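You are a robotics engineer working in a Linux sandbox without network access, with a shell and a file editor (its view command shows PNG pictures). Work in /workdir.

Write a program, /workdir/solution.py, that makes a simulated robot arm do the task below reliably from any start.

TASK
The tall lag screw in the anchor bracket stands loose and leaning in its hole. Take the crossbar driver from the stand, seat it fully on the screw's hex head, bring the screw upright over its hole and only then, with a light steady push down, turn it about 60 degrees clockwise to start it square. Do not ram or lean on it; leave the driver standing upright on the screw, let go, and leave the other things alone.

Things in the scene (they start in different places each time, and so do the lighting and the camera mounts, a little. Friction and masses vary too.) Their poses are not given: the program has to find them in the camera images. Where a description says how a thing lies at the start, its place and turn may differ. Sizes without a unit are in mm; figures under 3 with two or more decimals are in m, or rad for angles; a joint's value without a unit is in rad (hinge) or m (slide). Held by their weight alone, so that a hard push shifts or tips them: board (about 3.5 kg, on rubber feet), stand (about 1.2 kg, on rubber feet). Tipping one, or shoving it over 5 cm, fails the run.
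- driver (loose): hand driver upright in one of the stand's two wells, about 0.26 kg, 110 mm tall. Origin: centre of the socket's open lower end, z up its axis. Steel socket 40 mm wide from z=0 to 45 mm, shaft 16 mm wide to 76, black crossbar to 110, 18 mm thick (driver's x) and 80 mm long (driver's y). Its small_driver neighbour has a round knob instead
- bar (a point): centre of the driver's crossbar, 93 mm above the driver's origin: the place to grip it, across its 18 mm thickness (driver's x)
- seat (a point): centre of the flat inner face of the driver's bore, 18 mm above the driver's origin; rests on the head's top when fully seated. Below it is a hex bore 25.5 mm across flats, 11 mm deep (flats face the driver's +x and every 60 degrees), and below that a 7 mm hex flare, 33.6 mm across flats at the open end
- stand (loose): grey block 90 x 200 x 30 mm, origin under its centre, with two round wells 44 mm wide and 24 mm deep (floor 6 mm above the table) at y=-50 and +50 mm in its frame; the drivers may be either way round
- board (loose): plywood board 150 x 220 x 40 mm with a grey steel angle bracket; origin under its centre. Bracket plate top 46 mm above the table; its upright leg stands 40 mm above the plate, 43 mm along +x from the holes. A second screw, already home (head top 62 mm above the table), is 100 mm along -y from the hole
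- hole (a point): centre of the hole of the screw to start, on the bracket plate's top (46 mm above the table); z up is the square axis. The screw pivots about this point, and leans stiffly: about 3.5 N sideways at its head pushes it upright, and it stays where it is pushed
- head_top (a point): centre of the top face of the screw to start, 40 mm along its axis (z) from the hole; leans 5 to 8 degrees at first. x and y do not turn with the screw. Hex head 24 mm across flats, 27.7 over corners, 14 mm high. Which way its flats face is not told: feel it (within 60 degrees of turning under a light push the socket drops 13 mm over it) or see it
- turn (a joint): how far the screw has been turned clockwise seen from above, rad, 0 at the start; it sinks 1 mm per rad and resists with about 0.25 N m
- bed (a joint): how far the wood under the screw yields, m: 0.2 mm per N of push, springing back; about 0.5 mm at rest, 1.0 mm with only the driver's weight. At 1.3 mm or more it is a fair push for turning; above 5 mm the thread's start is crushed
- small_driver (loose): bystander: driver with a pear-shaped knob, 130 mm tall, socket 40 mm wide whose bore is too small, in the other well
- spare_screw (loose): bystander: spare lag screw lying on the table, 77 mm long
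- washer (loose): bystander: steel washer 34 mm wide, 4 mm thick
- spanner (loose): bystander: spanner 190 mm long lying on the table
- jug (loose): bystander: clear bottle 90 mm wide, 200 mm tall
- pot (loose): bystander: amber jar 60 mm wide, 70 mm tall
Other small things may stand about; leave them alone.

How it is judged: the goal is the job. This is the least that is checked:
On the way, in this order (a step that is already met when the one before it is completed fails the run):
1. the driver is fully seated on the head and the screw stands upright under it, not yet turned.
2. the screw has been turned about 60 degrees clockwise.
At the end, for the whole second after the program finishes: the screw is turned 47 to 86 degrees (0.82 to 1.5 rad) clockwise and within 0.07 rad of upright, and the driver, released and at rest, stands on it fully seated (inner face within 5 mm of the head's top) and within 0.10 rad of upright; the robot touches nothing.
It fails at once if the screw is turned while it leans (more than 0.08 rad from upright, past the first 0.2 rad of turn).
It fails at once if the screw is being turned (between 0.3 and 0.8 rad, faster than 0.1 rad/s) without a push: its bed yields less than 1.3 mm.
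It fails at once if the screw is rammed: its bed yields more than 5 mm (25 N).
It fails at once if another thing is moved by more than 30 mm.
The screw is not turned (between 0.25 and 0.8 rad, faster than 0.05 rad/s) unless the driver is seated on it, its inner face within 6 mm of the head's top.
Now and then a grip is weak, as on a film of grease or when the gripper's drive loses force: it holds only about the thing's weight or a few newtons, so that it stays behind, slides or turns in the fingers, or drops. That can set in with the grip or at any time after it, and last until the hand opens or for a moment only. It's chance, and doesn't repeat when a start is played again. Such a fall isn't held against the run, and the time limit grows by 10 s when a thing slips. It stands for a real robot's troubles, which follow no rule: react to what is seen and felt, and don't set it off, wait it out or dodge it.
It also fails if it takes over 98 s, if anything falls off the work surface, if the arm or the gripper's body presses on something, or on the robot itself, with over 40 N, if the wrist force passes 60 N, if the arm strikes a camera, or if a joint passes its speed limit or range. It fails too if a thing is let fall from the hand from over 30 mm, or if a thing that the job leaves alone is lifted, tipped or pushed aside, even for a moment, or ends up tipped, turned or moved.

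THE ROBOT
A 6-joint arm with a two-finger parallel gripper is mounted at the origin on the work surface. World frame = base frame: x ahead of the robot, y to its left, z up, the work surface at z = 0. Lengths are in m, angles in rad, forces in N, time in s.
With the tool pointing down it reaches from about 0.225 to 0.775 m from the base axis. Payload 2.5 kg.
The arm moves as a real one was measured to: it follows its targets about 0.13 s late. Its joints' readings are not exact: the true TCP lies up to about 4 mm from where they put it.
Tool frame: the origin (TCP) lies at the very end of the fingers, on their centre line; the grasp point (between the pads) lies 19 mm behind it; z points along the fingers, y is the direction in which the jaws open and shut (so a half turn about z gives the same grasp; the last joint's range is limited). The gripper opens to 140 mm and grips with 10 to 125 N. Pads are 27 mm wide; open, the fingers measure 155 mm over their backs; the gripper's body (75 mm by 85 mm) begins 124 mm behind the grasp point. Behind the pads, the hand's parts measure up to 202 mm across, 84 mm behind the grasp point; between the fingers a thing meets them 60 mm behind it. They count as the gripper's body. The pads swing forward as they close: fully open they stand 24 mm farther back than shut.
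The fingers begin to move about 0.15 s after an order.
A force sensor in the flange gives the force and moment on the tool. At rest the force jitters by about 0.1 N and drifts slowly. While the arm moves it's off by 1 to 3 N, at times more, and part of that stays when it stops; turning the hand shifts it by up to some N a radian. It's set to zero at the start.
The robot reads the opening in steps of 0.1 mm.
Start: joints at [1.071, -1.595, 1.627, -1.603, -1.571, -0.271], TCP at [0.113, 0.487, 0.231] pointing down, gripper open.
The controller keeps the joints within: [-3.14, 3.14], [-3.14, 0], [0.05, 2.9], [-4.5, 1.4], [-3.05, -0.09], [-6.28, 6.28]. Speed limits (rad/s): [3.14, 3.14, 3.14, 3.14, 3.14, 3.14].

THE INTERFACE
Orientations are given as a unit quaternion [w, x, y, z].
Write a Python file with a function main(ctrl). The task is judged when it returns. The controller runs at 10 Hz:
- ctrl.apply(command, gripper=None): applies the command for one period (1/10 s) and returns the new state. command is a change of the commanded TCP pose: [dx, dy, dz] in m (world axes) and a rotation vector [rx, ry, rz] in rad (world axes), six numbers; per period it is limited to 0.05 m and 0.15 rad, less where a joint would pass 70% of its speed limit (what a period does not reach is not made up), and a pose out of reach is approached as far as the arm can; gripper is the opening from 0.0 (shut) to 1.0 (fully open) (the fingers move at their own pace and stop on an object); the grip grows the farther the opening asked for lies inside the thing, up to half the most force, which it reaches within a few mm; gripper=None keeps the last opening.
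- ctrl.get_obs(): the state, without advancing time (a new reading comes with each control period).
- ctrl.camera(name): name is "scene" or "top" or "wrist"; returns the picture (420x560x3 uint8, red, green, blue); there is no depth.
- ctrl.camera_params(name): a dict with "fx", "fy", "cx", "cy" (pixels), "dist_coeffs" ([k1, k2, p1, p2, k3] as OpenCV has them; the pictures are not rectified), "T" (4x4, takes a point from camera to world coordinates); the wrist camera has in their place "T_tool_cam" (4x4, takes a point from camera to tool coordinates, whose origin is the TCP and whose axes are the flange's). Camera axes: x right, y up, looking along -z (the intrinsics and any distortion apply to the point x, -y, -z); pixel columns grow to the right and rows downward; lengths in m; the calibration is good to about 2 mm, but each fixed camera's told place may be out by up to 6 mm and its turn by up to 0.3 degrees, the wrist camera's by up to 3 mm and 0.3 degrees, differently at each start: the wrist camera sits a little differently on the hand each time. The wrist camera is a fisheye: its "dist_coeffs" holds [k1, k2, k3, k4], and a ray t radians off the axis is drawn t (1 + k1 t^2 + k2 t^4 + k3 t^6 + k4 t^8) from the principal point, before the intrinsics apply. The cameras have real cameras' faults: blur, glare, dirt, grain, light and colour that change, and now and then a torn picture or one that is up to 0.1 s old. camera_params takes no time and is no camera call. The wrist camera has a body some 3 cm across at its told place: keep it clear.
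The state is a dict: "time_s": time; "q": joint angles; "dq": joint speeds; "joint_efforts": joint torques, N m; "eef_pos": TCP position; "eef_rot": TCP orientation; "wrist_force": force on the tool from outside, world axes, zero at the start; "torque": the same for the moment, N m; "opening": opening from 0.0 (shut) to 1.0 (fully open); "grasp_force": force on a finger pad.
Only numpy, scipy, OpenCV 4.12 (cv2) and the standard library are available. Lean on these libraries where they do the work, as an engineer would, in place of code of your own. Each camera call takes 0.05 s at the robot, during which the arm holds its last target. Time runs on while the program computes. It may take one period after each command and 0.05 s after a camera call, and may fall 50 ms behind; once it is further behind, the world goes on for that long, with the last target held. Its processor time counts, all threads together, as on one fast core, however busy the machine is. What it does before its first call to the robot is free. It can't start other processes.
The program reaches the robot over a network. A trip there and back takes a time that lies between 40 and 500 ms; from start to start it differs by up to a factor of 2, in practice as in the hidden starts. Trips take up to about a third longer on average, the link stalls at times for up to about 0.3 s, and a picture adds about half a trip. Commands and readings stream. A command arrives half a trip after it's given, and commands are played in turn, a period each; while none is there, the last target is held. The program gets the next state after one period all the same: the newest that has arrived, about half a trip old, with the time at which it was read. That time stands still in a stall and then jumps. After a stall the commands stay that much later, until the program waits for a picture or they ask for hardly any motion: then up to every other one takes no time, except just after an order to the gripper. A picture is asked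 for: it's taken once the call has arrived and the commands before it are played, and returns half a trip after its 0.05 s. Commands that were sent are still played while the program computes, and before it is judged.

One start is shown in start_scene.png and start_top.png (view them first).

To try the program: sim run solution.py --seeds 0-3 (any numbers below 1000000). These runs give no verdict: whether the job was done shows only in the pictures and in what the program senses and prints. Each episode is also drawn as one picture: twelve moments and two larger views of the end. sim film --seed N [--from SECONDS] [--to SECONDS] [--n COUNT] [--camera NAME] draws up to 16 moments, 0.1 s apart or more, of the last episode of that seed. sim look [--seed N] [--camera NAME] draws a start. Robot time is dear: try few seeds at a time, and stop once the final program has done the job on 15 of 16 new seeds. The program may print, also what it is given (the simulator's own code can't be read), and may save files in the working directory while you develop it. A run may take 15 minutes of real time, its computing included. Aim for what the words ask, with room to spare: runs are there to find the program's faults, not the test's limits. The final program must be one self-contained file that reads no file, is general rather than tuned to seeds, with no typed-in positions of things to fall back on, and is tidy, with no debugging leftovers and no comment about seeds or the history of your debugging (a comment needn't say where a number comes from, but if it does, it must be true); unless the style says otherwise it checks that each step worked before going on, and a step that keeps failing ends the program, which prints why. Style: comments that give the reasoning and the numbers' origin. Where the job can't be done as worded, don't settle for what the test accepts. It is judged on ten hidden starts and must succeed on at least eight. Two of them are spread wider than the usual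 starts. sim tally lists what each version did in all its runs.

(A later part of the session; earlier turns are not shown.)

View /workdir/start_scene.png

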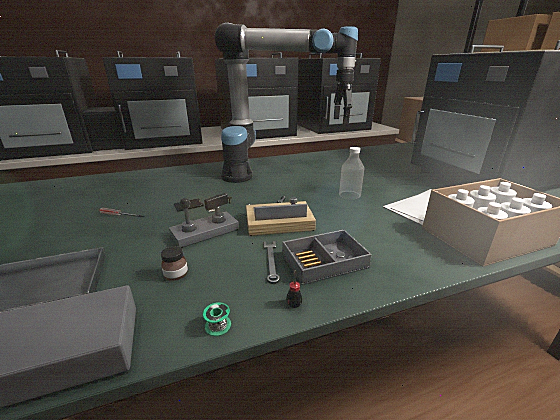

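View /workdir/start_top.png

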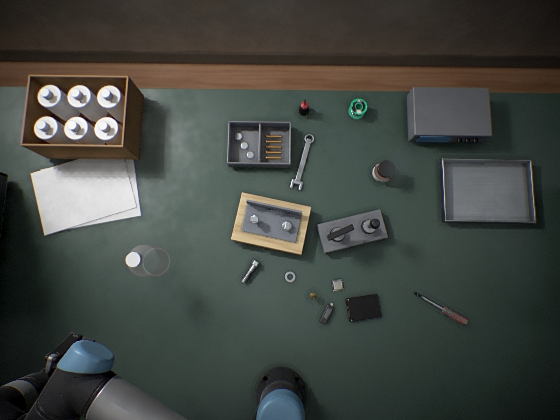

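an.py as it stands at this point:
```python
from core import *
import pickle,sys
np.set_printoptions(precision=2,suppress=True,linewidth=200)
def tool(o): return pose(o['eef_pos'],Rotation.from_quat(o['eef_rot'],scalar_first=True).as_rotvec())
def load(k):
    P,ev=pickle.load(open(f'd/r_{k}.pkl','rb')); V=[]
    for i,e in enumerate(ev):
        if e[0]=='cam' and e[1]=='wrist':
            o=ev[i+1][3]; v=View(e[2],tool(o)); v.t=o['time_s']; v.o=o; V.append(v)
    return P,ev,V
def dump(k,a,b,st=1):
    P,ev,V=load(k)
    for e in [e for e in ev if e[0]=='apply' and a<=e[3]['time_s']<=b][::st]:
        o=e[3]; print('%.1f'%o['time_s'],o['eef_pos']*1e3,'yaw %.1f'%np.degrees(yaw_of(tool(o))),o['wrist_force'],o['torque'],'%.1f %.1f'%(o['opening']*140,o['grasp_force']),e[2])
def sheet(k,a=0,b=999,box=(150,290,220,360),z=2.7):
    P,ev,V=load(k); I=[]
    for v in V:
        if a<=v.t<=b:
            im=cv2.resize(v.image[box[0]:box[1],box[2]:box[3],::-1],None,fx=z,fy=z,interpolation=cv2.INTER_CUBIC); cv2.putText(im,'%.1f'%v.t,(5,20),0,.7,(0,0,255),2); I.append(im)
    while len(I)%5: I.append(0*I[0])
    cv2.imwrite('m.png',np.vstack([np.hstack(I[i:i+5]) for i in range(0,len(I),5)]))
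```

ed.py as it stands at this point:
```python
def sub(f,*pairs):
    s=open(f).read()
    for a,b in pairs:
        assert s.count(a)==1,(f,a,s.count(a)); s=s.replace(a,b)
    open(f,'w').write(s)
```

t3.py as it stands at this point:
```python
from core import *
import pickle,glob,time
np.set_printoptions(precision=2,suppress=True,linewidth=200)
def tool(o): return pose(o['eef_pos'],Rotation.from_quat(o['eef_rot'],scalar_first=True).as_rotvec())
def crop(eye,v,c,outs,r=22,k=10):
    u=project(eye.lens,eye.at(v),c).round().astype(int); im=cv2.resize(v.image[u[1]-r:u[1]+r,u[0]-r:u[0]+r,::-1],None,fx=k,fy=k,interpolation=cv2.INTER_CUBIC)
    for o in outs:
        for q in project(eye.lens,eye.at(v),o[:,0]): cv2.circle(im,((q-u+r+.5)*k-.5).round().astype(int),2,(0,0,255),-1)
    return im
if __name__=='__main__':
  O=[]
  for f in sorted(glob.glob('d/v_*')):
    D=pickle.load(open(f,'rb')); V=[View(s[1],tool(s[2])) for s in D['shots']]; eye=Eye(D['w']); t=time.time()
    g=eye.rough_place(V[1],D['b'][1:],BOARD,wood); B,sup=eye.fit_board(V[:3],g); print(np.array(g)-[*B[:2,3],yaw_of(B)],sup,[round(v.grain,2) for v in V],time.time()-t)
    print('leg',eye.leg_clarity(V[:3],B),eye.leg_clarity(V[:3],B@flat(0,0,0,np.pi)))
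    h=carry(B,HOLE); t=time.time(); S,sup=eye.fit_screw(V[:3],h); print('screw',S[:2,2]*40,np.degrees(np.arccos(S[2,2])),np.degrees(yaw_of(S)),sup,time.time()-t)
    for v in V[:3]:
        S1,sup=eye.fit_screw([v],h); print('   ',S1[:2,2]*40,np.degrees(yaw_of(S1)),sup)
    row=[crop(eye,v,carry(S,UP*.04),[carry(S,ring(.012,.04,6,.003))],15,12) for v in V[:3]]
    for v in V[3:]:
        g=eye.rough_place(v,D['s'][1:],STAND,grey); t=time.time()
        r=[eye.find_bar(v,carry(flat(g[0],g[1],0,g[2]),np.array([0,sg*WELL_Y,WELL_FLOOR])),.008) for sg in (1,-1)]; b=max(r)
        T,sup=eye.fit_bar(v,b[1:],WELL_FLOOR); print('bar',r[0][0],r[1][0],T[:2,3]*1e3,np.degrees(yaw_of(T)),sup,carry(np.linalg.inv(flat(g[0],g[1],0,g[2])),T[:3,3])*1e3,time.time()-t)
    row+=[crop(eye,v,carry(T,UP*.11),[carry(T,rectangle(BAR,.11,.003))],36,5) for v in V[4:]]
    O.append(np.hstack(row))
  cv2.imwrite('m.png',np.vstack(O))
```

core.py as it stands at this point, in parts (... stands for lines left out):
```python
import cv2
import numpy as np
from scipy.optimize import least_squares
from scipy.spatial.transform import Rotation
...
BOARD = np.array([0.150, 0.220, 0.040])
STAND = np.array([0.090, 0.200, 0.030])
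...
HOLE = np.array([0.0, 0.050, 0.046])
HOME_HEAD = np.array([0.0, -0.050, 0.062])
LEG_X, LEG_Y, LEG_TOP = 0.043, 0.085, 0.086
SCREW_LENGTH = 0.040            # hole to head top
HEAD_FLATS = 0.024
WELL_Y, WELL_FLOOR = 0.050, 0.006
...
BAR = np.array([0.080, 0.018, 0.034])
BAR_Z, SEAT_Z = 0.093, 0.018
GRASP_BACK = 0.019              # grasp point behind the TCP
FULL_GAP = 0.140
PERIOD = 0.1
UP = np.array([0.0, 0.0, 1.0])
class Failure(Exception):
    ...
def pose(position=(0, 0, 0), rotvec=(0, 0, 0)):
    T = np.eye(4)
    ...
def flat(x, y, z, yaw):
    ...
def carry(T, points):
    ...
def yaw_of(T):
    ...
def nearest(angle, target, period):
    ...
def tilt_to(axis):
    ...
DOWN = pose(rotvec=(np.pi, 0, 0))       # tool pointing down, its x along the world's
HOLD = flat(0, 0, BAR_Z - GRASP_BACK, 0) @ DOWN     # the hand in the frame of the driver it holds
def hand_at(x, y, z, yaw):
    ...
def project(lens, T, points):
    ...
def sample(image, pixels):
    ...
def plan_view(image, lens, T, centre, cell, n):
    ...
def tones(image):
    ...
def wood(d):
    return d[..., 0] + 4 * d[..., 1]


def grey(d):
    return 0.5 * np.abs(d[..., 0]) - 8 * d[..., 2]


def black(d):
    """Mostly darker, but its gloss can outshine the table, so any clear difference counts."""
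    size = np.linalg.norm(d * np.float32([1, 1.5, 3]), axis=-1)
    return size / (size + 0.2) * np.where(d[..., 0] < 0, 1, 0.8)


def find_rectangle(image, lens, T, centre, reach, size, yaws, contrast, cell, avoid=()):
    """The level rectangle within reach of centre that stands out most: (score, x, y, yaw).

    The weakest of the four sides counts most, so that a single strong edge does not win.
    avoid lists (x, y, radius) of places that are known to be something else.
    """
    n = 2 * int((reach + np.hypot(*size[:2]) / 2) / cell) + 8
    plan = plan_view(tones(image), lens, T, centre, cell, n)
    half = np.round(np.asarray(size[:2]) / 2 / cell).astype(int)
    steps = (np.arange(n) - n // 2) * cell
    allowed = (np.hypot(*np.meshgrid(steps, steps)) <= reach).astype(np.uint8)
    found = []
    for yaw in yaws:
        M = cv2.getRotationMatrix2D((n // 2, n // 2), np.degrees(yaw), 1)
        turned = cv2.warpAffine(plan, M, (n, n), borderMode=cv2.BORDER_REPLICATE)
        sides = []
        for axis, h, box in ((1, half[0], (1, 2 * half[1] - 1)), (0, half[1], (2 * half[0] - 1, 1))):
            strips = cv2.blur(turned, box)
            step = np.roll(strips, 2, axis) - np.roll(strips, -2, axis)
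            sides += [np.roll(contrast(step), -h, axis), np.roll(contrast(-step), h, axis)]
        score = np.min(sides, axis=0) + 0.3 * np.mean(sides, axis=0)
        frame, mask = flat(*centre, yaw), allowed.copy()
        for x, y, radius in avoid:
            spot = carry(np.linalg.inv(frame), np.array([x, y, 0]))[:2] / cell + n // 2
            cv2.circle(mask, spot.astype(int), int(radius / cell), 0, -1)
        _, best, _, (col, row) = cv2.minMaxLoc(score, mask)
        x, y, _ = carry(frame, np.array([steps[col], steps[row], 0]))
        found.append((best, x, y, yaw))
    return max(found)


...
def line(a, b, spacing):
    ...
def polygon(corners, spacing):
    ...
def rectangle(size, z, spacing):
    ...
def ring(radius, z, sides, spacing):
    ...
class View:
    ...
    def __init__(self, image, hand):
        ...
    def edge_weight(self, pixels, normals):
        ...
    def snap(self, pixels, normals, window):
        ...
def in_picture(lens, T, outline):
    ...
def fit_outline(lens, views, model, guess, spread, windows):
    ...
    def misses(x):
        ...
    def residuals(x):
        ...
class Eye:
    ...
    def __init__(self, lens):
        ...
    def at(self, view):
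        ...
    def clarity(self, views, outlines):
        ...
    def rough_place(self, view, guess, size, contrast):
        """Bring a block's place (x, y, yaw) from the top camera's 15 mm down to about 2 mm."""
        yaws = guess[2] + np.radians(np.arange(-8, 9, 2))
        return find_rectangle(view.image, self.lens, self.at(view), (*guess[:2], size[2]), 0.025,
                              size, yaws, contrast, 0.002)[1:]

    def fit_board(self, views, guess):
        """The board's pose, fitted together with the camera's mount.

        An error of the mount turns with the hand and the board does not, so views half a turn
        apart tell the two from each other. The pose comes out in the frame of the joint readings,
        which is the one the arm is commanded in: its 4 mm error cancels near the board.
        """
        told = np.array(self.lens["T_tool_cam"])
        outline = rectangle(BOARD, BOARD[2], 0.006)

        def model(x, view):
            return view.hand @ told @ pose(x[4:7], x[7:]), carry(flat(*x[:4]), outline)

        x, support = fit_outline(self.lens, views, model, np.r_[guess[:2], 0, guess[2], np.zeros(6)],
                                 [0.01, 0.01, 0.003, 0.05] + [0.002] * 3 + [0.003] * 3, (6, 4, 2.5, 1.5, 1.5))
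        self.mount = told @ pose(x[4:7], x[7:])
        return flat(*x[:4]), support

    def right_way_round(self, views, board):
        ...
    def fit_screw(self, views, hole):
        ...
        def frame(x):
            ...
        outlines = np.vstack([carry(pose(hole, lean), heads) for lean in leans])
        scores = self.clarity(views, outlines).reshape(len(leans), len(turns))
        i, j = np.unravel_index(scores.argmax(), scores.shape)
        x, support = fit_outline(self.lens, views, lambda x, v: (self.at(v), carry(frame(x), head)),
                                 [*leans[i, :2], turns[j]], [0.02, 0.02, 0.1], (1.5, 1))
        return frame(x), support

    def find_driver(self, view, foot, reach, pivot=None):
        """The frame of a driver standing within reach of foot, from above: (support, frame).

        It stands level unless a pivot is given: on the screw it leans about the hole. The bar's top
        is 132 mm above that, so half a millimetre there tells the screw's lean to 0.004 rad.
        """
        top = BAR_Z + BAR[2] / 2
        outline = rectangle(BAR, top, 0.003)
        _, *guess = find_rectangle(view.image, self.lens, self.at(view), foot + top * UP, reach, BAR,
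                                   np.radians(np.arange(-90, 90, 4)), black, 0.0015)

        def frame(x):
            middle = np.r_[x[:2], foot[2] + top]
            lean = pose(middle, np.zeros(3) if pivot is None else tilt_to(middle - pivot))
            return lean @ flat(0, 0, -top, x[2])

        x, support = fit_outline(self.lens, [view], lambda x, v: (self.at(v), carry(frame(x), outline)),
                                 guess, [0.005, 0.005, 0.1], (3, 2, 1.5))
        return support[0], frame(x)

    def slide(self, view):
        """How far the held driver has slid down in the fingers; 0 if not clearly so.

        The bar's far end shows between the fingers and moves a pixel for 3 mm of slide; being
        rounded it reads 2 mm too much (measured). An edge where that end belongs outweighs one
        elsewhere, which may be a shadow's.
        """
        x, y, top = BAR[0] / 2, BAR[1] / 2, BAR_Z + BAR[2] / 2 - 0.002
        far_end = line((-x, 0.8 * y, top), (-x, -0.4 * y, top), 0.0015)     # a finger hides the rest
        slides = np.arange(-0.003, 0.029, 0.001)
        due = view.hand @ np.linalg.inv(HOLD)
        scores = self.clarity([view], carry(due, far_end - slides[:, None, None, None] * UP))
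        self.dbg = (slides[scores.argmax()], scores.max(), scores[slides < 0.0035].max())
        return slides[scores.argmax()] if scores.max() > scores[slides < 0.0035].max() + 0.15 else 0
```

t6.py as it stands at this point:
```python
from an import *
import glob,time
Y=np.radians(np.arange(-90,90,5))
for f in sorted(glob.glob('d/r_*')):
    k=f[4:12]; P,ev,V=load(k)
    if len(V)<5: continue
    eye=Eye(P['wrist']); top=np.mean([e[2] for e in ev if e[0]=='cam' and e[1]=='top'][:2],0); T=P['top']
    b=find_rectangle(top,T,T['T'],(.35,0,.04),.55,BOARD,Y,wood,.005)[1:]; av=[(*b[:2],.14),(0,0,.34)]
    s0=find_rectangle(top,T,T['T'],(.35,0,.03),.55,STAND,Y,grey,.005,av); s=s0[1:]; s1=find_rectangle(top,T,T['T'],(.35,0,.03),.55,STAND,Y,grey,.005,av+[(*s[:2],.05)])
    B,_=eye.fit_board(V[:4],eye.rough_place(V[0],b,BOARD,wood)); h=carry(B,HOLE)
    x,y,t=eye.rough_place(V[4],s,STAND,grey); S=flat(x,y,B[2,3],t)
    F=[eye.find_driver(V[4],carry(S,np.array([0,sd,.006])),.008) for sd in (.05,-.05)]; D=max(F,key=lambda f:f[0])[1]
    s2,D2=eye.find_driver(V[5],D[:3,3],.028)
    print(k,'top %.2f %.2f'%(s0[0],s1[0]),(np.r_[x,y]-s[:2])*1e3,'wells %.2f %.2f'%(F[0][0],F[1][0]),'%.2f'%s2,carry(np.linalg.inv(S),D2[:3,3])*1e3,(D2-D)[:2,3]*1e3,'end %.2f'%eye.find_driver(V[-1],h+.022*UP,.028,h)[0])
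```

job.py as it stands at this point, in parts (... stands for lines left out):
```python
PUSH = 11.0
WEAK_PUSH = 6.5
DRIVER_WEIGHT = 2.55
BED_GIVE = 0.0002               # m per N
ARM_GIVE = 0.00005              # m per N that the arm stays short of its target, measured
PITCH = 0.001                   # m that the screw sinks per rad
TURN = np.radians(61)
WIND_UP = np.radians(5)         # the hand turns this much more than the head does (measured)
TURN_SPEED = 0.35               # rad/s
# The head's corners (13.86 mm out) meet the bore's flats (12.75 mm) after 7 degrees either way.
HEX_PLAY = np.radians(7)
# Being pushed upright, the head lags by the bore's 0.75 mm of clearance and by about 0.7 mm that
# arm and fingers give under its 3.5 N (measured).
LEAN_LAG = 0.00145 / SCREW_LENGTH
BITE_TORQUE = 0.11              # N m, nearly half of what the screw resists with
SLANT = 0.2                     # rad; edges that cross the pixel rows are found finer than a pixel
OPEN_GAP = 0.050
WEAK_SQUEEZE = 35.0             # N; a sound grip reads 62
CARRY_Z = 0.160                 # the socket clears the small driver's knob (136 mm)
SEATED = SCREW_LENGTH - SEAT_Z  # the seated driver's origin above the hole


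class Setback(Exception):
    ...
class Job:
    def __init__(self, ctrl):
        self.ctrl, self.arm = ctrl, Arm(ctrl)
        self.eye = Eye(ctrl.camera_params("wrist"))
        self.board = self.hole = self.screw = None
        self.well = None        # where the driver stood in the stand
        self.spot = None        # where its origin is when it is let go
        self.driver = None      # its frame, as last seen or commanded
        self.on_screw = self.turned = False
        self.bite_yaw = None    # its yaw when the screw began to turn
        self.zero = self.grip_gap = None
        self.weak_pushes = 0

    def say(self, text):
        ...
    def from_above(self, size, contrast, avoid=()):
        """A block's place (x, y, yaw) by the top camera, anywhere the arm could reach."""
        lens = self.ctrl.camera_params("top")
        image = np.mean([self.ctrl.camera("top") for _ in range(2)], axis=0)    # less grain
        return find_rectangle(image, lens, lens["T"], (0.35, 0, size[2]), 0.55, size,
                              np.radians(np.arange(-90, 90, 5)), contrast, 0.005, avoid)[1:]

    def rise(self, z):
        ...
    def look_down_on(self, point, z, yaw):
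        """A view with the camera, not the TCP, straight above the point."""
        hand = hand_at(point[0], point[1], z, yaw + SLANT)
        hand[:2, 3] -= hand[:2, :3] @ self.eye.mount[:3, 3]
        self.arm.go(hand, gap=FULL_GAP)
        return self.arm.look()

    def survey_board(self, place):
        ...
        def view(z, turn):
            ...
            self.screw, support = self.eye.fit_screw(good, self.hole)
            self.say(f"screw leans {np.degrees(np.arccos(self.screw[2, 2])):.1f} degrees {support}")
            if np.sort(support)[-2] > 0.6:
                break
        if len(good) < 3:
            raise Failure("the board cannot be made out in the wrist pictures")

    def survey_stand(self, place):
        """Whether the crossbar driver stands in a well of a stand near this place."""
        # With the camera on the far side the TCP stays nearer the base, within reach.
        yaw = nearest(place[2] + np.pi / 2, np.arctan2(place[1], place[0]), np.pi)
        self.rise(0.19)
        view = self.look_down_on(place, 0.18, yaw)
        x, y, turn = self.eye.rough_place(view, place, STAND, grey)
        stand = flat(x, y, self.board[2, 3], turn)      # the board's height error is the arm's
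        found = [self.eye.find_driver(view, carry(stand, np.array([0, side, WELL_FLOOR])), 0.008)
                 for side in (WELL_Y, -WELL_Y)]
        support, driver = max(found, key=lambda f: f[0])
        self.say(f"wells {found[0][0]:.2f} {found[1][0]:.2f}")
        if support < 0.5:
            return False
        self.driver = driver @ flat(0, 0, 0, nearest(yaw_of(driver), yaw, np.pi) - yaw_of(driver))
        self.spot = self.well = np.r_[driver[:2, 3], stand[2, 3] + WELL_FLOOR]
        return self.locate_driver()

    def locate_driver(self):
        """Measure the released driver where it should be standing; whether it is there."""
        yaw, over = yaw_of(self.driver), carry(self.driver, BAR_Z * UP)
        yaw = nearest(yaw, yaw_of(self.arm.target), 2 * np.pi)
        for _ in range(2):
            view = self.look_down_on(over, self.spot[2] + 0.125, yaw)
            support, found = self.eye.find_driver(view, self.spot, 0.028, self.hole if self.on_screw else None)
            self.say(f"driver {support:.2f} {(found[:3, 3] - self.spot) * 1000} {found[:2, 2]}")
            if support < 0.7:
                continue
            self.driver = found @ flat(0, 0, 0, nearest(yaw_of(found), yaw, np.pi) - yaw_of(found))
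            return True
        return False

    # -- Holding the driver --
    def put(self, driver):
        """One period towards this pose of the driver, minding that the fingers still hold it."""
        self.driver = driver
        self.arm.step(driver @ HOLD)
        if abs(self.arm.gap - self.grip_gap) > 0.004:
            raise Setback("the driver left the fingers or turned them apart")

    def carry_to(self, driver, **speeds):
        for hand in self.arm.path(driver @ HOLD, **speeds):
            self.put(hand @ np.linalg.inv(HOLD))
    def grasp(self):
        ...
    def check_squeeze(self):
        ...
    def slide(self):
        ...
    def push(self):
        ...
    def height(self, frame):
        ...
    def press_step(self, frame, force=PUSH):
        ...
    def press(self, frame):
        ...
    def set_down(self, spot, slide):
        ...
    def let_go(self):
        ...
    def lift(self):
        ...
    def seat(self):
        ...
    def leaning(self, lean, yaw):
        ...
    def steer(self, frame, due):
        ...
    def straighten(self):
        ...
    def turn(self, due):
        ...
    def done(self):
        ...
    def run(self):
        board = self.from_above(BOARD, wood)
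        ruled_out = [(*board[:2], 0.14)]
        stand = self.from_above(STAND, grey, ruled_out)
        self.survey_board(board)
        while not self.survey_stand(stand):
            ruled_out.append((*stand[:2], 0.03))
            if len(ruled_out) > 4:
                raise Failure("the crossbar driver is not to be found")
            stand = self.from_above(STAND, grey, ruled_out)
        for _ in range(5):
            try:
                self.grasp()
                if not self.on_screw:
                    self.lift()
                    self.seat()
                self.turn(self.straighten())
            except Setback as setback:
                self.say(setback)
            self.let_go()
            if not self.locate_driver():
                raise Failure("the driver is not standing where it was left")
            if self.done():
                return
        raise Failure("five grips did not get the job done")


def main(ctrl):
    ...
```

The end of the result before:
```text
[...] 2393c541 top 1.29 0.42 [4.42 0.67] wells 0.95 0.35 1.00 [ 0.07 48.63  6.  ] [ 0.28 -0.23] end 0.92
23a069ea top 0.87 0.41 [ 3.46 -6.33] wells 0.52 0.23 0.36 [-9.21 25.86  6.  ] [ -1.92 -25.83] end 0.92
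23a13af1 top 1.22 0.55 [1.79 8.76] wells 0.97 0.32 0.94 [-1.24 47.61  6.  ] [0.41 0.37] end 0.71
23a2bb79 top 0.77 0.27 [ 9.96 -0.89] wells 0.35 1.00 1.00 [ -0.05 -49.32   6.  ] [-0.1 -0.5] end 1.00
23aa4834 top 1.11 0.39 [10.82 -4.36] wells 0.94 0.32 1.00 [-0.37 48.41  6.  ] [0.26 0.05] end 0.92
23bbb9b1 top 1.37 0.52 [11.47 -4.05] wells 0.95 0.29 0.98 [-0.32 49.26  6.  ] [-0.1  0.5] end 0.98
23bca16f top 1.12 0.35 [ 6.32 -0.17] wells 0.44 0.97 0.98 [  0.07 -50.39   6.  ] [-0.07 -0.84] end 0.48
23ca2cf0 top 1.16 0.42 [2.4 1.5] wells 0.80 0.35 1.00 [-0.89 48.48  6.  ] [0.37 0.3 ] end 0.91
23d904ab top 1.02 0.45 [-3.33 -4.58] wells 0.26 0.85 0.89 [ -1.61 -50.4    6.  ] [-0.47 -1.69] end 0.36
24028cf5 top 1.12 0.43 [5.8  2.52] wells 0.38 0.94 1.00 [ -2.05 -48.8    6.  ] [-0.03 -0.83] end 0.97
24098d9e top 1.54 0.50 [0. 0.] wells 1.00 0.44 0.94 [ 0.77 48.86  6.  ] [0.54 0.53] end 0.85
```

```bash
cd /workdir; cat > t7.py <<'E'
from an import *
from t3 import crop
Y=np.radians(np.arange(-90,90,5)); O=[]
for k in ('23a069ea','238fadb3','23d904ab'):
    P,ev,V=load(k)
    eye=Eye(P['wrist']); top=np.mean([e[2] for e in ev if e[0]=='cam' and e[1]=='top'][:2],0); T=P['top']
    b=find_rectangle(top,T,T['T'],(.35,0,.04),.55,BOARD,Y,wood,.005)[1:]; av=[(*b[:2],.14),(0,0,.34)]
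    s=find_rectangle(top,T,T['T'],(.35,0,.03),.55,STAND,Y,grey,.005,av)[1:]
    B,_=eye.fit_board(V[:4],eye.rough_place(V[0],b,BOARD,wood)); h=carry(B,HOLE)
    x,y,t=eye.rough_place(V[4],s,STAND,grey); S=flat(x,y,B[2,3],t)
    F=[eye.find_driver(V[4],carry(S,np.array([0,sd,.006])),.008) for sd in (.05,-.05)]; D=max(F,key=lambda f:f[0])[1]
    s2,D2=eye.find_driver(V[5],D[:3,3],.028); s3,D3=eye.find_driver(V[-1],h+.022*UP,.028,h)
    O.append(np.hstack([crop(eye,v,carry(d,UP*.11),[carry(d,rectangle(BAR,.11,.003)),carry(S,rectangle(STAND,.03,.006))],50,5) for v,d in ((V[4],D),(V[5],D2),(V[-1],D3))])); print([v.grain for v in V])
cv2.imwrite('m.png',np.vstack(O))
E
sed -i 's/^from core import \*/from core import */' t3.py; python3 t7.py
```

View /workdir/m.png

```text
[np.float32(1.4079607), np.float32(1.6499414), np.float32(1.2162943), np.float32(1.7160382), np.float32(1.1435025), np.float32(1.0835243), np.float32(1.0121183), np.float32(1.1550541)]
[np.float32(1.9691536), np.float32(2.3061051), np.float32(1.0546787), np.float32(2.2854943), np.float32(0.98687327), np.float32(0.9938945), np.float32(0.9359554), np.float32(1.8412759), np.float32(1.0653868)]
[np.float32(1.2621417), np.float32(1.435125), np.float32(1.3598812), np.float32(1.478667), np.float32(1.3278635), np.float32(1.3199196), np.float32(1.2497475), np.float32(1.1231546)]
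```

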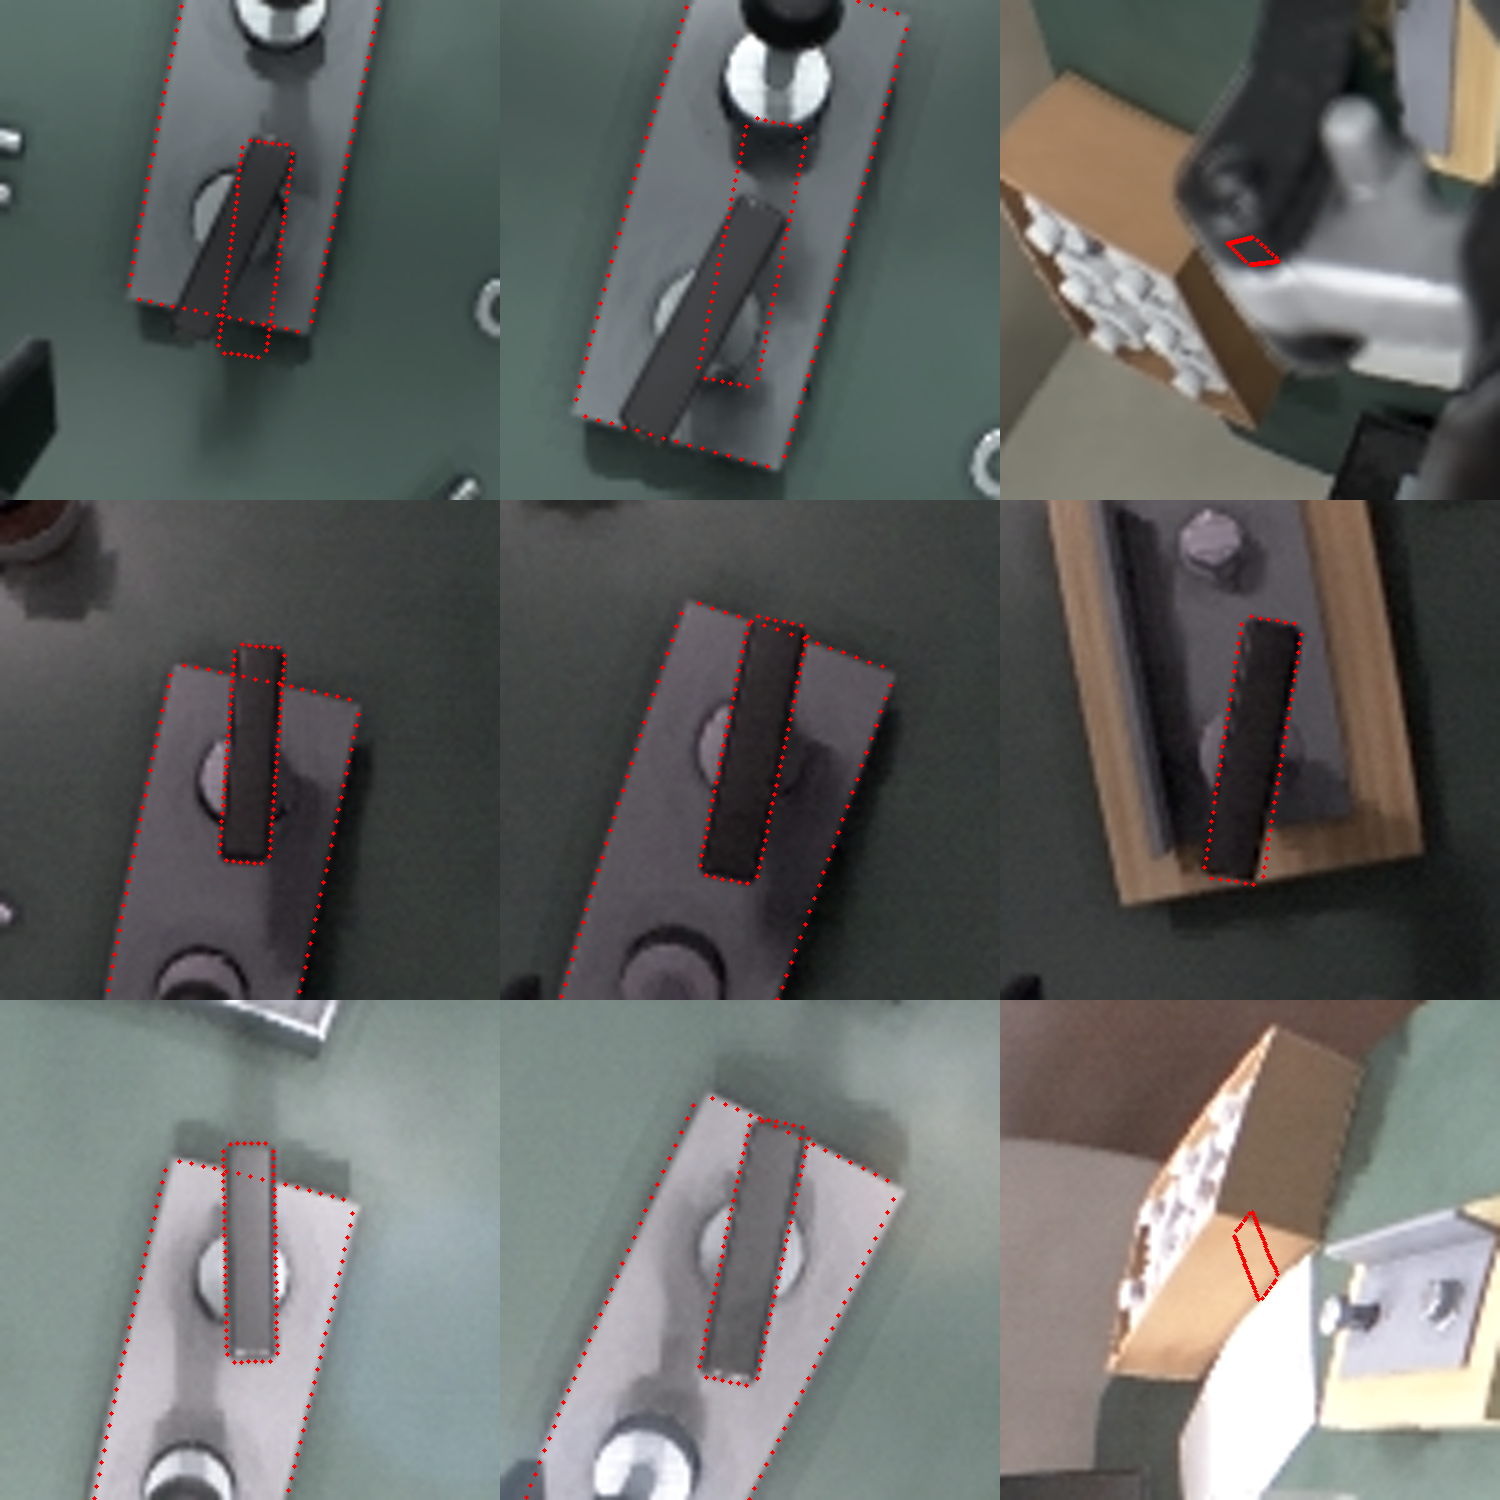

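```bash
cd /workdir; python3 - <<'E'
s=open('core.py').read()
a=s.index("def black(d)"); b=s.index("def find_rectangle"); s=s[:a]+s[b:]
a=s.index("    def find_driver("); b=s.index("    def slide(")
s=s[:a]+'''    def find_driver(self, views, foot, reach, yaws, pivot=None):
        """A standing driver whose crossbar is within reach of above foot: (support, frame).

        It stands level unless a pivot is given: on the screw it leans about the hole. The bar's top
        is 132 mm above that, so half a millimetre there tells the screw's lean to 0.004 rad.
        """
        top = BAR_Z + BAR[2] / 2
        # Search by sharp edges alone: the black bar's gloss can outshine the table.
        grid = np.arange(-reach, reach + 1e-4, 0.0015)
        places = foot + [(a, b, 0) for a in grid for b in grid if np.hypot(a, b) <= reach]
        coarse = rectangle(BAR, top, 0.007)
        scores = np.array([self.clarity(views, carry(flat(0, 0, 0, yaw), coarse) + places[:, None, None])
                           for yaw in yaws])
        i, j = np.unravel_index(scores.argmax(), scores.shape)
        outline = rectangle(BAR, top, 0.003)

        def frame(x):
            middle = np.r_[x[:2], foot[2] + top]
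            lean = pose(middle, np.zeros(3) if pivot is None else tilt_to(middle - pivot))
            return lean @ flat(0, 0, -top, x[2])

        x, support = fit_outline(self.lens, views, lambda x, v: (self.at(v), carry(frame(x), outline)),
                                 [*places[j, :2], yaws[i]], [0.003, 0.003, 0.05], (2, 1.5))
        return support.mean(), frame(x)

'''+s[b:]
open('core.py','w').write(s)
E
cat > t6.py <<'E'
from an import *
import glob,time
Y=np.radians(np.arange(-90,90,5)); Y3=np.radians(np.arange(-90,90,3))
for f in sorted(glob.glob('d/r_*')):
    k=f[4:12]; P,ev,V=load(k)
    if len(V)<5: continue
    eye=Eye(P['wrist']); top=np.mean([e[2] for e in ev if e[0]=='cam' and e[1]=='top'][:2],0); T=P['top']
    b=find_rectangle(top,T,T['T'],(.35,0,.04),.55,BOARD,Y,wood,.005)[1:]; av=[(*b[:2],.14),(0,0,.34)]
    s=find_rectangle(top,T,T['T'],(.35,0,.03),.55,STAND,Y,grey,.005,av)[1:]
    B,_=eye.fit_board(V[:4],eye.rough_place(V[0],b,BOARD,wood)); h=carry(B,HOLE)
    x,y,t=eye.rough_place(V[4],s,STAND,grey); o=rectangle(STAND,.03,.005)
    q,sup=fit_outline(eye.lens,V[4:5],lambda x,v:(eye.at(v),carry(flat(x[0],x[1],B[2,3],x[2]),o)),[x,y,t],[.005,.005,.05],(3,2,1.5)); S=flat(q[0],q[1],B[2,3],q[2]); t0=time.time()
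    F=[eye.find_driver(V[4:5],carry(S,np.array([0,sd,.006])),.006,Y3) for sd in (.05,-.05)]; D=max(F,key=lambda f:f[0])[1]; t1=time.time()
    Yn=yaw_of(D)+np.radians(np.arange(-24,25,3))
    s2,D2=eye.find_driver(V[5:6],D[:3,3],.024,Yn); t2=time.time(); s3,D3=eye.find_driver(V[4:6],D[:3,3],.006,Yn); L=lambda D:carry(np.linalg.inv(S),D[:3,3])[:2]*1e3
    print(k,sup,'wells %.2f %.2f'%(F[0][0],F[1][0]),'%.2f'%s2,L(D),L(D2),L(D3),'yaw %.0f'%np.degrees(nearest(yaw_of(D)-q[2]-np.pi/2,0,np.pi)),'%.2f %.2f'%(t1-t0,t2-t1))
E
python3 t6.py
```

```text
235d2f9e [0.95] wells 0.97 0.32 0.98 [-0.31 49.98] [-0.24 50.63] [-0.24 50.3 ] yaw 8 0.06 0.11
237301a1 [0.97] wells 0.27 0.91 1.00 [  0.21 -50.21] [ -0.08 -51.25] [  0.03 -50.94] yaw -6 0.06 0.11
238f6c26 [0.85] wells 0.94 0.30 0.97 [-0.4  50.08] [-0.41 50.08] [-0.41 50.09] yaw -17 0.09 0.12
238fadb3 [0.97] wells 0.33 0.92 0.94 [ -0.64 -49.98] [ -0.95 -51.26] [ -0.87 -50.76] yaw 8 0.10 0.15
2393c541 [0.97] wells 0.95 0.23 1.00 [ 0.14 49.45] [ 0.47 49.34] [ 0.38 49.39] yaw 12 0.06 0.11
23a069ea [0.95] wells 0.71 0.39 0.88 [-0.14 51.41] [-0.35 50.17] [-0.36 50.19] yaw -13 0.06 0.10
23a13af1 [0.97] wells 0.97 0.23 0.94 [-0.96 49.4 ] [-0.47 49.61] [-0.67 49.34] yaw -12 0.06 0.10
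23a2bb79 [0.95] wells 0.26 1.00 1.00 [ -0.19 -50.46] [  0.07 -50.9 ] [ -0.01 -50.7 ] yaw -13 0.10 0.15
23aa4834 [0.95] wells 0.95 0.26 1.00 [-0.23 49.79] [ 0.04 49.8 ] [-0.03 49.78] yaw -3 0.06 0.14
23bbb9b1 [0.94] wells 0.94 0.33 0.98 [ 0.02 49.61] [-0.18 50.1 ] [-0.07 49.89] yaw 7 0.07 0.10
23bca16f [0.98] wells 0.27 0.95 0.98 [ -0.32 -50.51] [ -0.1  -51.35] [ -0.16 -51.01] yaw -16 0.07 0.10
23ca2cf0 [0.96] wells 0.80 0.29 1.00 [-1.03 49.47] [-0.74 49.86] [-0.79 49.7 ] yaw 12 0.06 0.10
23d904ab [0.94] wells 0.24 0.85 0.89 [  0.03 -49.56] [ -0.75 -50.76] [ -0.8 -49.6] yaw 15 0.06 0.10
24028cf5 [0.98] wells 0.26 0.94 1.00 [ -0.14 -50.24] [ -0.23 -51.06] [ -0.2  -50.79] yaw -4 0.06 0.11
24098d9e [0.97] wells 1.00 0.29 0.94 [ 0.07 49.17] [ 0.25 49.85] [ 0.11 49.3 ] yaw -15 0.06 0.10
```

```bash
cd /workdir; cat > t8.py <<'E'
from an import *
import glob,time
Y=np.radians(np.arange(-90,90,5)); X=[]
for f in sorted(glob.glob('d/r_*')):
    k=f[4:12]; P,ev,V=load(k)
    if len(V)<5: continue
    eye=Eye(P['wrist']); top=np.mean([e[2] for e in ev if e[0]=='cam' and e[1]=='top'][:2],0); T=P['top']
    b=find_rectangle(top,T,T['T'],(.35,0,.04),.55,BOARD,Y,wood,.005)[1:]; g=eye.rough_place(V[0],b,BOARD,wood)
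    told=eye.mount; o=rectangle(BOARD,.04,.006); r=[]
    for sp in (.003,.01):
        x,s=fit_outline(eye.lens,V[:4],lambda x,v:(v.hand@told@pose(x[4:7],x[7:]),carry(flat(*x[:4]),o)),np.r_[g[:2],0,g[2],np.zeros(6)],[.01,.01,.003,.05]+[sp*.67]*3+[sp]*3,(6,4,2.5,1.5,1.5)); r.append(x)
    print(k,r[0][[2,4,5,6,7,8,9]]*1e3,r[1][[2,4,5,6,7,8,9]]*1e3,(r[1]-r[0])[:2]*1e3); X.append(r[1][[2,4,5,6,7,8,9]]*1e3)
print(np.mean(X,0),np.std(X,0))
E
python3 t8.py
```

```text
235d2f9e [ 0.68 -0.3   1.9   0.09  1.84  0.13  0.15] [ 0.17 -0.36  1.97 -0.42  1.91 -0.11  1.1 ] [0.02 0.01]
237301a1 [ 1.75 -0.84  1.58 -0.47 -1.31 -0.09 -0.49] [ 0.42 -0.74  1.96 -1.75 -1.47  0.47 -3.72] [-0.09  0.01]
238f6c26 [ 1.09 -1.25  1.86 -0.11 -4.8   2.94  1.24] [ 0.26 -1.44  2.23 -0.86 -5.66  1.89  6.27] [0.18 0.09]
238fadb3 [ 0.38 -0.81  2.89  0.44 -3.51 -1.    0.19] [ 0.1  -0.87  3.12  0.18 -4.05 -1.23  0.85] [0.03 0.01]
2393c541 [-0.94  1.31  3.32  1.13 -3.82 -2.78 -0.05] [-0.22  1.19  3.36  1.84 -4.41 -3.27  1.33] [ 0.04 -0.02]
23a069ea [ 1.89 -0.13  0.92 -0.67 -2.87 -1.98 -0.35] [ 0.46 -0.24  1.33 -2.1  -3.22 -2.36  0.18] [0.02 0.01]
23a13af1 [ 1.35 -0.93  1.32 -0.33 -1.5  -3.09 -0.95] [ 0.35 -1.03  1.59 -1.35 -1.59 -3.2  -2.61] [-0.04  0.03]
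23a2bb79 [-0.69 -0.26  3.3   1.01 -1.49  4.87  0.39] [-0.17  0.02  3.38  1.59 -1.93  5.93 -2.3 ] [-0.07 -0.04]
23aa4834 [ 0.31  2.1   2.46  0.38 -1.73  0.25  0.4 ] [ 0.08  2.18  2.63  0.17 -2.15  0.4   1.2 ] [ 0.03 -0.02]
23bbb9b1 [-1.3   1.   -0.4   0.52  0.98  3.17  0.91] [-0.31  1.12 -0.69  1.51  1.15  3.28  3.15] [0.06 0.02]
23bca16f [-0.53 -1.18 -0.62  0.11 -3.19 -0.38 -0.58] [-0.13 -1.11 -0.6   0.51 -3.37  0.04 -2.96] [-0.07  0.02]
23ca2cf0 [0.39 1.49 1.02 0.04 1.06 3.18 0.21] [ 0.1   1.77  1.1  -0.22  1.12  4.34 -3.73] [-0.12 -0.03]
23d904ab [ 1.08 -1.48  1.95 -0.08 -5.96  0.28  0.16] [ 0.27 -1.55  2.35 -0.85 -6.73 -0.07  1.58] [ 0.06 -0.02]
24028cf5 [ 0.71  1.21  2.01  0.1  -1.57  2.7   0.08] [ 0.17  1.56  2.23 -0.44 -1.7   4.13 -4.51] [-0.13 -0.01]
24098d9e [ 0.36  0.45  2.96  0.46 -0.87  4.55  0.82] [ 0.09  0.76  3.14  0.25 -1.2   5.6  -0.84] [-0.04 -0.03]
[ 0.11  0.08  1.94 -0.13 -2.22  1.06 -0.34] [0.22 1.2  1.22 1.14 2.37 2.93 2.88]
```

```bash
cd /workdir; python3 - <<'E'
from ed import sub
s=open('job.py').read()
a=s.index("    def survey_stand("); b=s.index("    # -- Holding the driver --")
s=s[:a]+'''    def survey_stand(self, place):
        """Whether the crossbar driver stands in a well of a stand near this place."""
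        # With the camera on the far side the TCP stays nearer the base, within reach.
        yaw = nearest(place[2] + np.pi / 2, np.arctan2(place[1], place[0]), np.pi)
        self.rise(0.19)
        for slant in (SLANT, -2 * SLANT):
            view = self.look_down_on(place, 0.18, yaw + slant)
            x, y, turn = self.eye.rough_place(view, place, STAND, grey)
            stand = flat(x, y, self.board[2, 3], turn)      # the board's height error is the arm's
            wells = carry(stand, np.array([(0, WELL_Y, WELL_FLOOR), (0, -WELL_Y, WELL_FLOOR)]))
            support, self.driver = max((self.eye.find_driver([view], well, 0.0075, yaw + ANY_YAW)
                                        for well in wells), key=lambda found: found[0])
            self.spot = np.r_[self.driver[:2, 3], wells[0, 2]]
            self.say(f"wells {support:.2f}")
            # Over the knob of the small driver under half of a crossbar's outline finds an edge.
            if support > 0.55 and self.locate_driver(0.006):
                return True
        return False

    def locate_driver(self, reach):
        """Measure the free-standing driver within reach of its spot; whether it is there.

        Two views a little apart, as one alone may have the bar's end in line with an edge below.
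        """
        yaw = yaw_of(self.driver)
        for slant in (SLANT, 3 * SLANT):
            views = [self.look_down_on(carry(flat(*self.spot, yaw), np.array([side * 0.02, 0, 0])),
                                       self.spot[2] + 0.125, yaw + side * slant) for side in (-1, 1)]
            # Let go, it has hardly turned, unless it fell: try the quick search first.
            yaws = yaw + ANY_YAW[np.abs(ANY_YAW) < 0.4 if slant == SLANT else ...]
            support, found = self.eye.find_driver(views, self.spot, reach, yaws, self.hole if self.on_screw else None)
            self.say(f"driver {support:.2f} {(found[:3, 3] - self.spot) * 1000} {found[:2, 2]}")
            if support > 0.65:
                self.driver = found
                return True
        return False

'''+s[b:]
open('job.py','w').write(s)
sub('job.py',("hand_at(point[0], point[1], z, yaw + SLANT)","hand_at(point[0], point[1], z, yaw)"),
("OPEN_GAP = 0.050","ANY_YAW = np.radians(np.arange(-90, 90, 3))     # of a crossbar, which is the same half a turn on\nOPEN_GAP = 0.050"),
("        self.well = None        # where the driver stood in the stand\n",""),
("if not self.locate_driver():","if not self.locate_driver(0.024):       # what a lean of 10 degrees makes at the bar"),
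('''        return find_rectangle(image, lens, lens["T"], (0.35, 0, size[2]), 0.55, size,
                              np.radians(np.arange(-90, 90, 5)), contrast, 0.005, avoid)[1:]
''','''        # Looking at a place within 0.33 m of the base would fold the hand against the arm.
        return find_rectangle(image, lens, lens["T"], (0.25, 0, size[2]), 0.62, size,
                              np.radians(np.arange(-90, 90, 5)), contrast, 0.005, [(0, 0, 0.33), *avoid])
'''),
("if len(ruled_out) > 4:","if len(ruled_out) > 3:"))
sub('core.py',("[0.002] * 3 + [0.003] * 3","[0.003] * 3 + [0.004] * 3"),
("stands out most: (score, x, y, yaw).","stands out most: (x, y, yaw)."),("    return max(found)\n","    return max(found)[1:]\n"),("contrast, 0.002)[1:]","contrast, 0.002)"))
E
cat core.py arm.py job.py rec.py > dev.py; sim run dev.py --seeds 9,12,15-22 | grep -v -e drawn -e printed
```

```text
seed 9: ran (44.63 s, 0.42 s of it while the program computed)
  peaks (forces smoothed over 0.04 s; joint_speed as a share of its limit): {'wrist_N': 9.17, 'joint_speed': 0.44}
    key 23d904ab
     11.5 s  board [0.935 0.992 0.976 1.   ]
     11.5 s  screw leans 6.6 degrees [0.867 0.9   0.933]
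     15.2 s  wells 0.83
     17.8 s  driver 0.90 [-0.004 -1.349  0.   ] [0. 0.]
     21.5 s  held [0.003 0.593 0.593] 61
     25.7 s  held [0.    0.581 0.581] 61
     30.8 s  height -0.002433351668970074
     34.6 s  bite 10.1
     37.9 s  end push 9.7 torque 0.30 h -0.7
     43.1 s  driver 0.93 [ 0.004 -0.413  0.019] [ 0.    -0.019]
     43.1 s  the driver stands 0.019 rad from upright, turned 59 degrees
seed 12: ran (41.89 s, 0.23 s of it while the program computed)
  peaks (forces smoothed over 0.04 s; joint_speed as a share of its limit): {'wrist_N': 9.49, 'joint_speed': 0.43}
    key 23a069ea
     11.1 s  board [0.935 1.    0.984 1.   ]
     11.1 s  screw leans 6.6 degrees [0.633 0.8   0.967]
     14.3 s  wells 0.82
     17.3 s  driver 0.92 [-0.054 -0.241  0.   ] [0. 0.]
     20.6 s  held [0.    0.531 0.531] 61
     23.5 s  held [0.002 0.649 0.649] 61
     28.1 s  height -0.0022540807874078667
     31.8 s  bite 9.0
     35.2 s  end push 9.2 torque 0.37 h -0.8
     40.5 s  driver 0.80 [ 0.01  -0.126  0.002] [ 0.    -0.006]
     40.5 s  the driver stands 0.006 rad from upright, turned 59 degrees
seed 15: ran (42.73 s, 0.34 s of it while the program computed)
  peaks (forces smoothed over 0.04 s; joint_speed as a share of its limit): {'wrist_N': 9.36, 'joint_speed': 0.45}
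    key 239d217a
     11.7 s  board [0.935 0.935 0.968 1.   ]
     11.7 s  screw leans 6.9 degrees [0.8   0.867 0.767]
     14.8 s  wells 0.91
     17.4 s  driver 0.98 [-0.131 -0.945  0.   ] [0. 0.]
     20.6 s  held [0.    0.795 0.795] 61
     24.1 s  held [0.   0.68 0.68] 61
     29.1 s  height -0.0025598876905224277
     32.9 s  bite 10.3
     36.2 s  end push 11.0 torque 0.36 h -0.8
     41.3 s  driver 0.89 [0.076 0.506 0.03 ] [0.003 0.023]
     41.3 s  the driver stands 0.023 rad from upright, turned 59 degrees
seed 16: ran (41.61 s, 0.39 s of it while the program computed)
  peaks (forces smoothed over 0.04 s; joint_speed as a share of its limit): {'wrist_N': 9.3, 'joint_speed': 0.44}
    key 23fb69c4
     11.6 s  board [0.935 0.879 0.919 1.   ]
     11.6 s  screw leans 5.9 degrees [0.767 0.933 0.8  ]
     15.0 s  wells 0.89
     17.5 s  driver 0.95 [0.189 0.135 0.   ] [0. 0.]
     20.6 s  held [0.001 0.655 0.655] 61
     23.3 s  held [0.001 0.401 0.401] 61
     27.9 s  height -0.0023753366834242534
     31.6 s  bite 10.0
     34.9 s  end push 10.3 torque 0.47 h -0.8
     40.2 s  driver 0.91 [0.006 0.552 0.034] [0.    0.025]
     40.2 s  the driver stands 0.025 rad from upright, turned 58 degrees
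seed 17: ran (42.21 s, 0.4 s of it while the program computed)
  peaks (forces smoothed over 0.04 s; joint_speed as a share of its limit): {'wrist_N': 9.64, 'joint_speed': 0.46}
    key 2383752c
     11.2 s  board [0.919 0.992 0.976 1.   ]
     11.2 s  screw leans 7.4 degrees [0.667 0.833 0.933]
     14.3 s  wells 0.89
     17.1 s  driver 0.95 [-0.167 -0.549 -0.   ] [0. 0.]
     20.4 s  held [-0.001  0.859  0.859] 61
     23.8 s  held [0.003 0.785 0.785] 61
     28.6 s  height -0.00250833289176719
     32.3 s  bite 9.1
     35.7 s  end push 10.4 torque 0.30 h -0.7
     40.8 s  driver 0.93 [ 0.003 -0.419  0.02 ] [ 0.    -0.019]
     40.8 s  the driver stands 0.019 rad from upright, turned 59 degrees
seed 18: ran (42.81 s, 0.33 s of it while the program computed)
  peaks (forces smoothed over 0.04 s; joint_speed as a share of its limit): {'wrist_N': 9.87, 'joint_speed': 0.45}
    key 23b3ffb2
     11.2 s  board [0.944 1.    0.976 1.   ]
     11.2 s  screw leans 6.4 degrees [1.    0.7   0.933]
     15.2 s  wells 0.88
     17.8 s  driver 0.98 [-0.17  -0.453  0.   ] [0. 0.]
     21.1 s  held [0.001 0.423 0.423] 61
     24.4 s  held [-0.003  0.359  0.359] 61
     29.1 s  height -0.0024575202535585955
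     32.9 s  bite 11.0
     36.3 s  end push 10.7 torque 0.39 h -0.3
     41.4 s  driver 0.91 [ 0.03  -0.352  0.014] [ 0.001 -0.016]
     41.4 s  the driver stands 0.016 rad from upright, turned 58 degrees
seed 19: ran (44.48 s, 0.42 s of it while the program computed)
  peaks (forces smoothed over 0.04 s; joint_speed as a share of its limit): {'wrist_N': 9.97, 'joint_speed': 0.48}
    key 23818e26
     11.7 s  board [0.944 0.992 0.984 1.   ]
     11.7 s  screw leans 5.1 degrees [0.567 0.833 0.7  ]
     16.1 s  wells 0.85
     18.9 s  driver 0.98 [-0.379 -0.563  0.   ] [0. 0.]
     22.4 s  held [0.    0.494 0.494] 61
     26.1 s  held [0.    0.611 0.611] 61
     31.1 s  height -0.002246148737560391
     34.6 s  bite 5.1
     38.0 s  end push 9.7 torque 0.43 h -0.3
     43.1 s  driver 0.92 [0.251 0.049 0.007] [0.011 0.002]
     43.1 s  the driver stands 0.012 rad from upright, turned 59 degrees
seed 20: ran (41.72 s, 0.4 s of it while the program computed)
  peaks (forces smoothed over 0.04 s; joint_speed as a share of its limit): {'wrist_N': 8.69, 'joint_speed': 0.48}
    key 23d18c95
     11.5 s  board [0.944 0.984 0.952 1.   ]
     11.5 s  screw leans 6.7 degrees [0.8   0.967 0.933]
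     14.2 s  wells 0.68
     16.6 s  driver 0.90 [-0.656 -1.222  0.   ] [0. 0.]
     19.9 s  held [0.    0.562 0.562] 61
     22.9 s  held [0.    0.475 0.475] 61
     28.2 s  height -0.0027607328211023963
     31.9 s  bite 8.5
     35.3 s  end push 10.6 torque 0.30 h -2.7
     40.3 s  driver 0.95 [-0.191  0.863  0.088] [-0.009  0.039]
     40.3 s  the driver stands 0.040 rad from upright, turned 57 degrees
seed 21: ran (44.13 s, 0.31 s of it while the program computed)
  peaks (forces smoothed over 0.04 s; joint_speed as a share of its limit): {'wrist_N': 9.93, 'joint_speed': 0.44}
    key 24114555
     11.8 s  board [0.952 0.984 0.976 1.   ]
     11.8 s  screw leans 5.2 degrees [0.833 0.967 0.767]
     15.6 s  wells 0.91
     18.8 s  driver 0.93 [-0.128 -0.418  0.   ] [0. 0.]
     22.4 s  held [-0.001  0.568  0.568] 61
     25.4 s  held [0.002 0.389 0.389] 61
     30.4 s  height -0.00214438235098878
     34.1 s  bite 9.0
     37.5 s  end push 10.5 torque 0.51 h -0.3
     42.7 s  driver 0.86 [0.105 0.41  0.02 ] [0.005 0.019]
     42.7 s  the driver stands 0.019 rad from upright, turned 58 degrees
seed 22: ran (42.89 s, 0.39 s of it while the program computed)
  peaks (forces smoothed over 0.04 s; joint_speed as a share of its limit): {'wrist_N': 9.06, 'joint_speed': 0.45}
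    key 238dc6dc
     11.8 s  board [0.944 1.    0.976 1.   ]
     11.8 s  screw leans 6.8 degrees [0.9   0.733 0.8  ]
     15.2 s  wells 0.94
     17.7 s  driver 0.96 [-0.106 -0.958  0.   ] [0. 0.]
     21.1 s  held [0.002 0.361 0.361] 61
     24.4 s  held [0.    0.384 0.384] 61
     29.1 s  height -0.002570882704511307
     32.9 s  bite 10.3
     36.3 s  end push 10.2 torque 0.32 h -0.9
     41.4 s  driver 0.91 [0.005 0.444 0.022] [0.   0.02]
     41.4 s  the driver stands 0.020 rad from upright, turned 59 degrees
10 run
```

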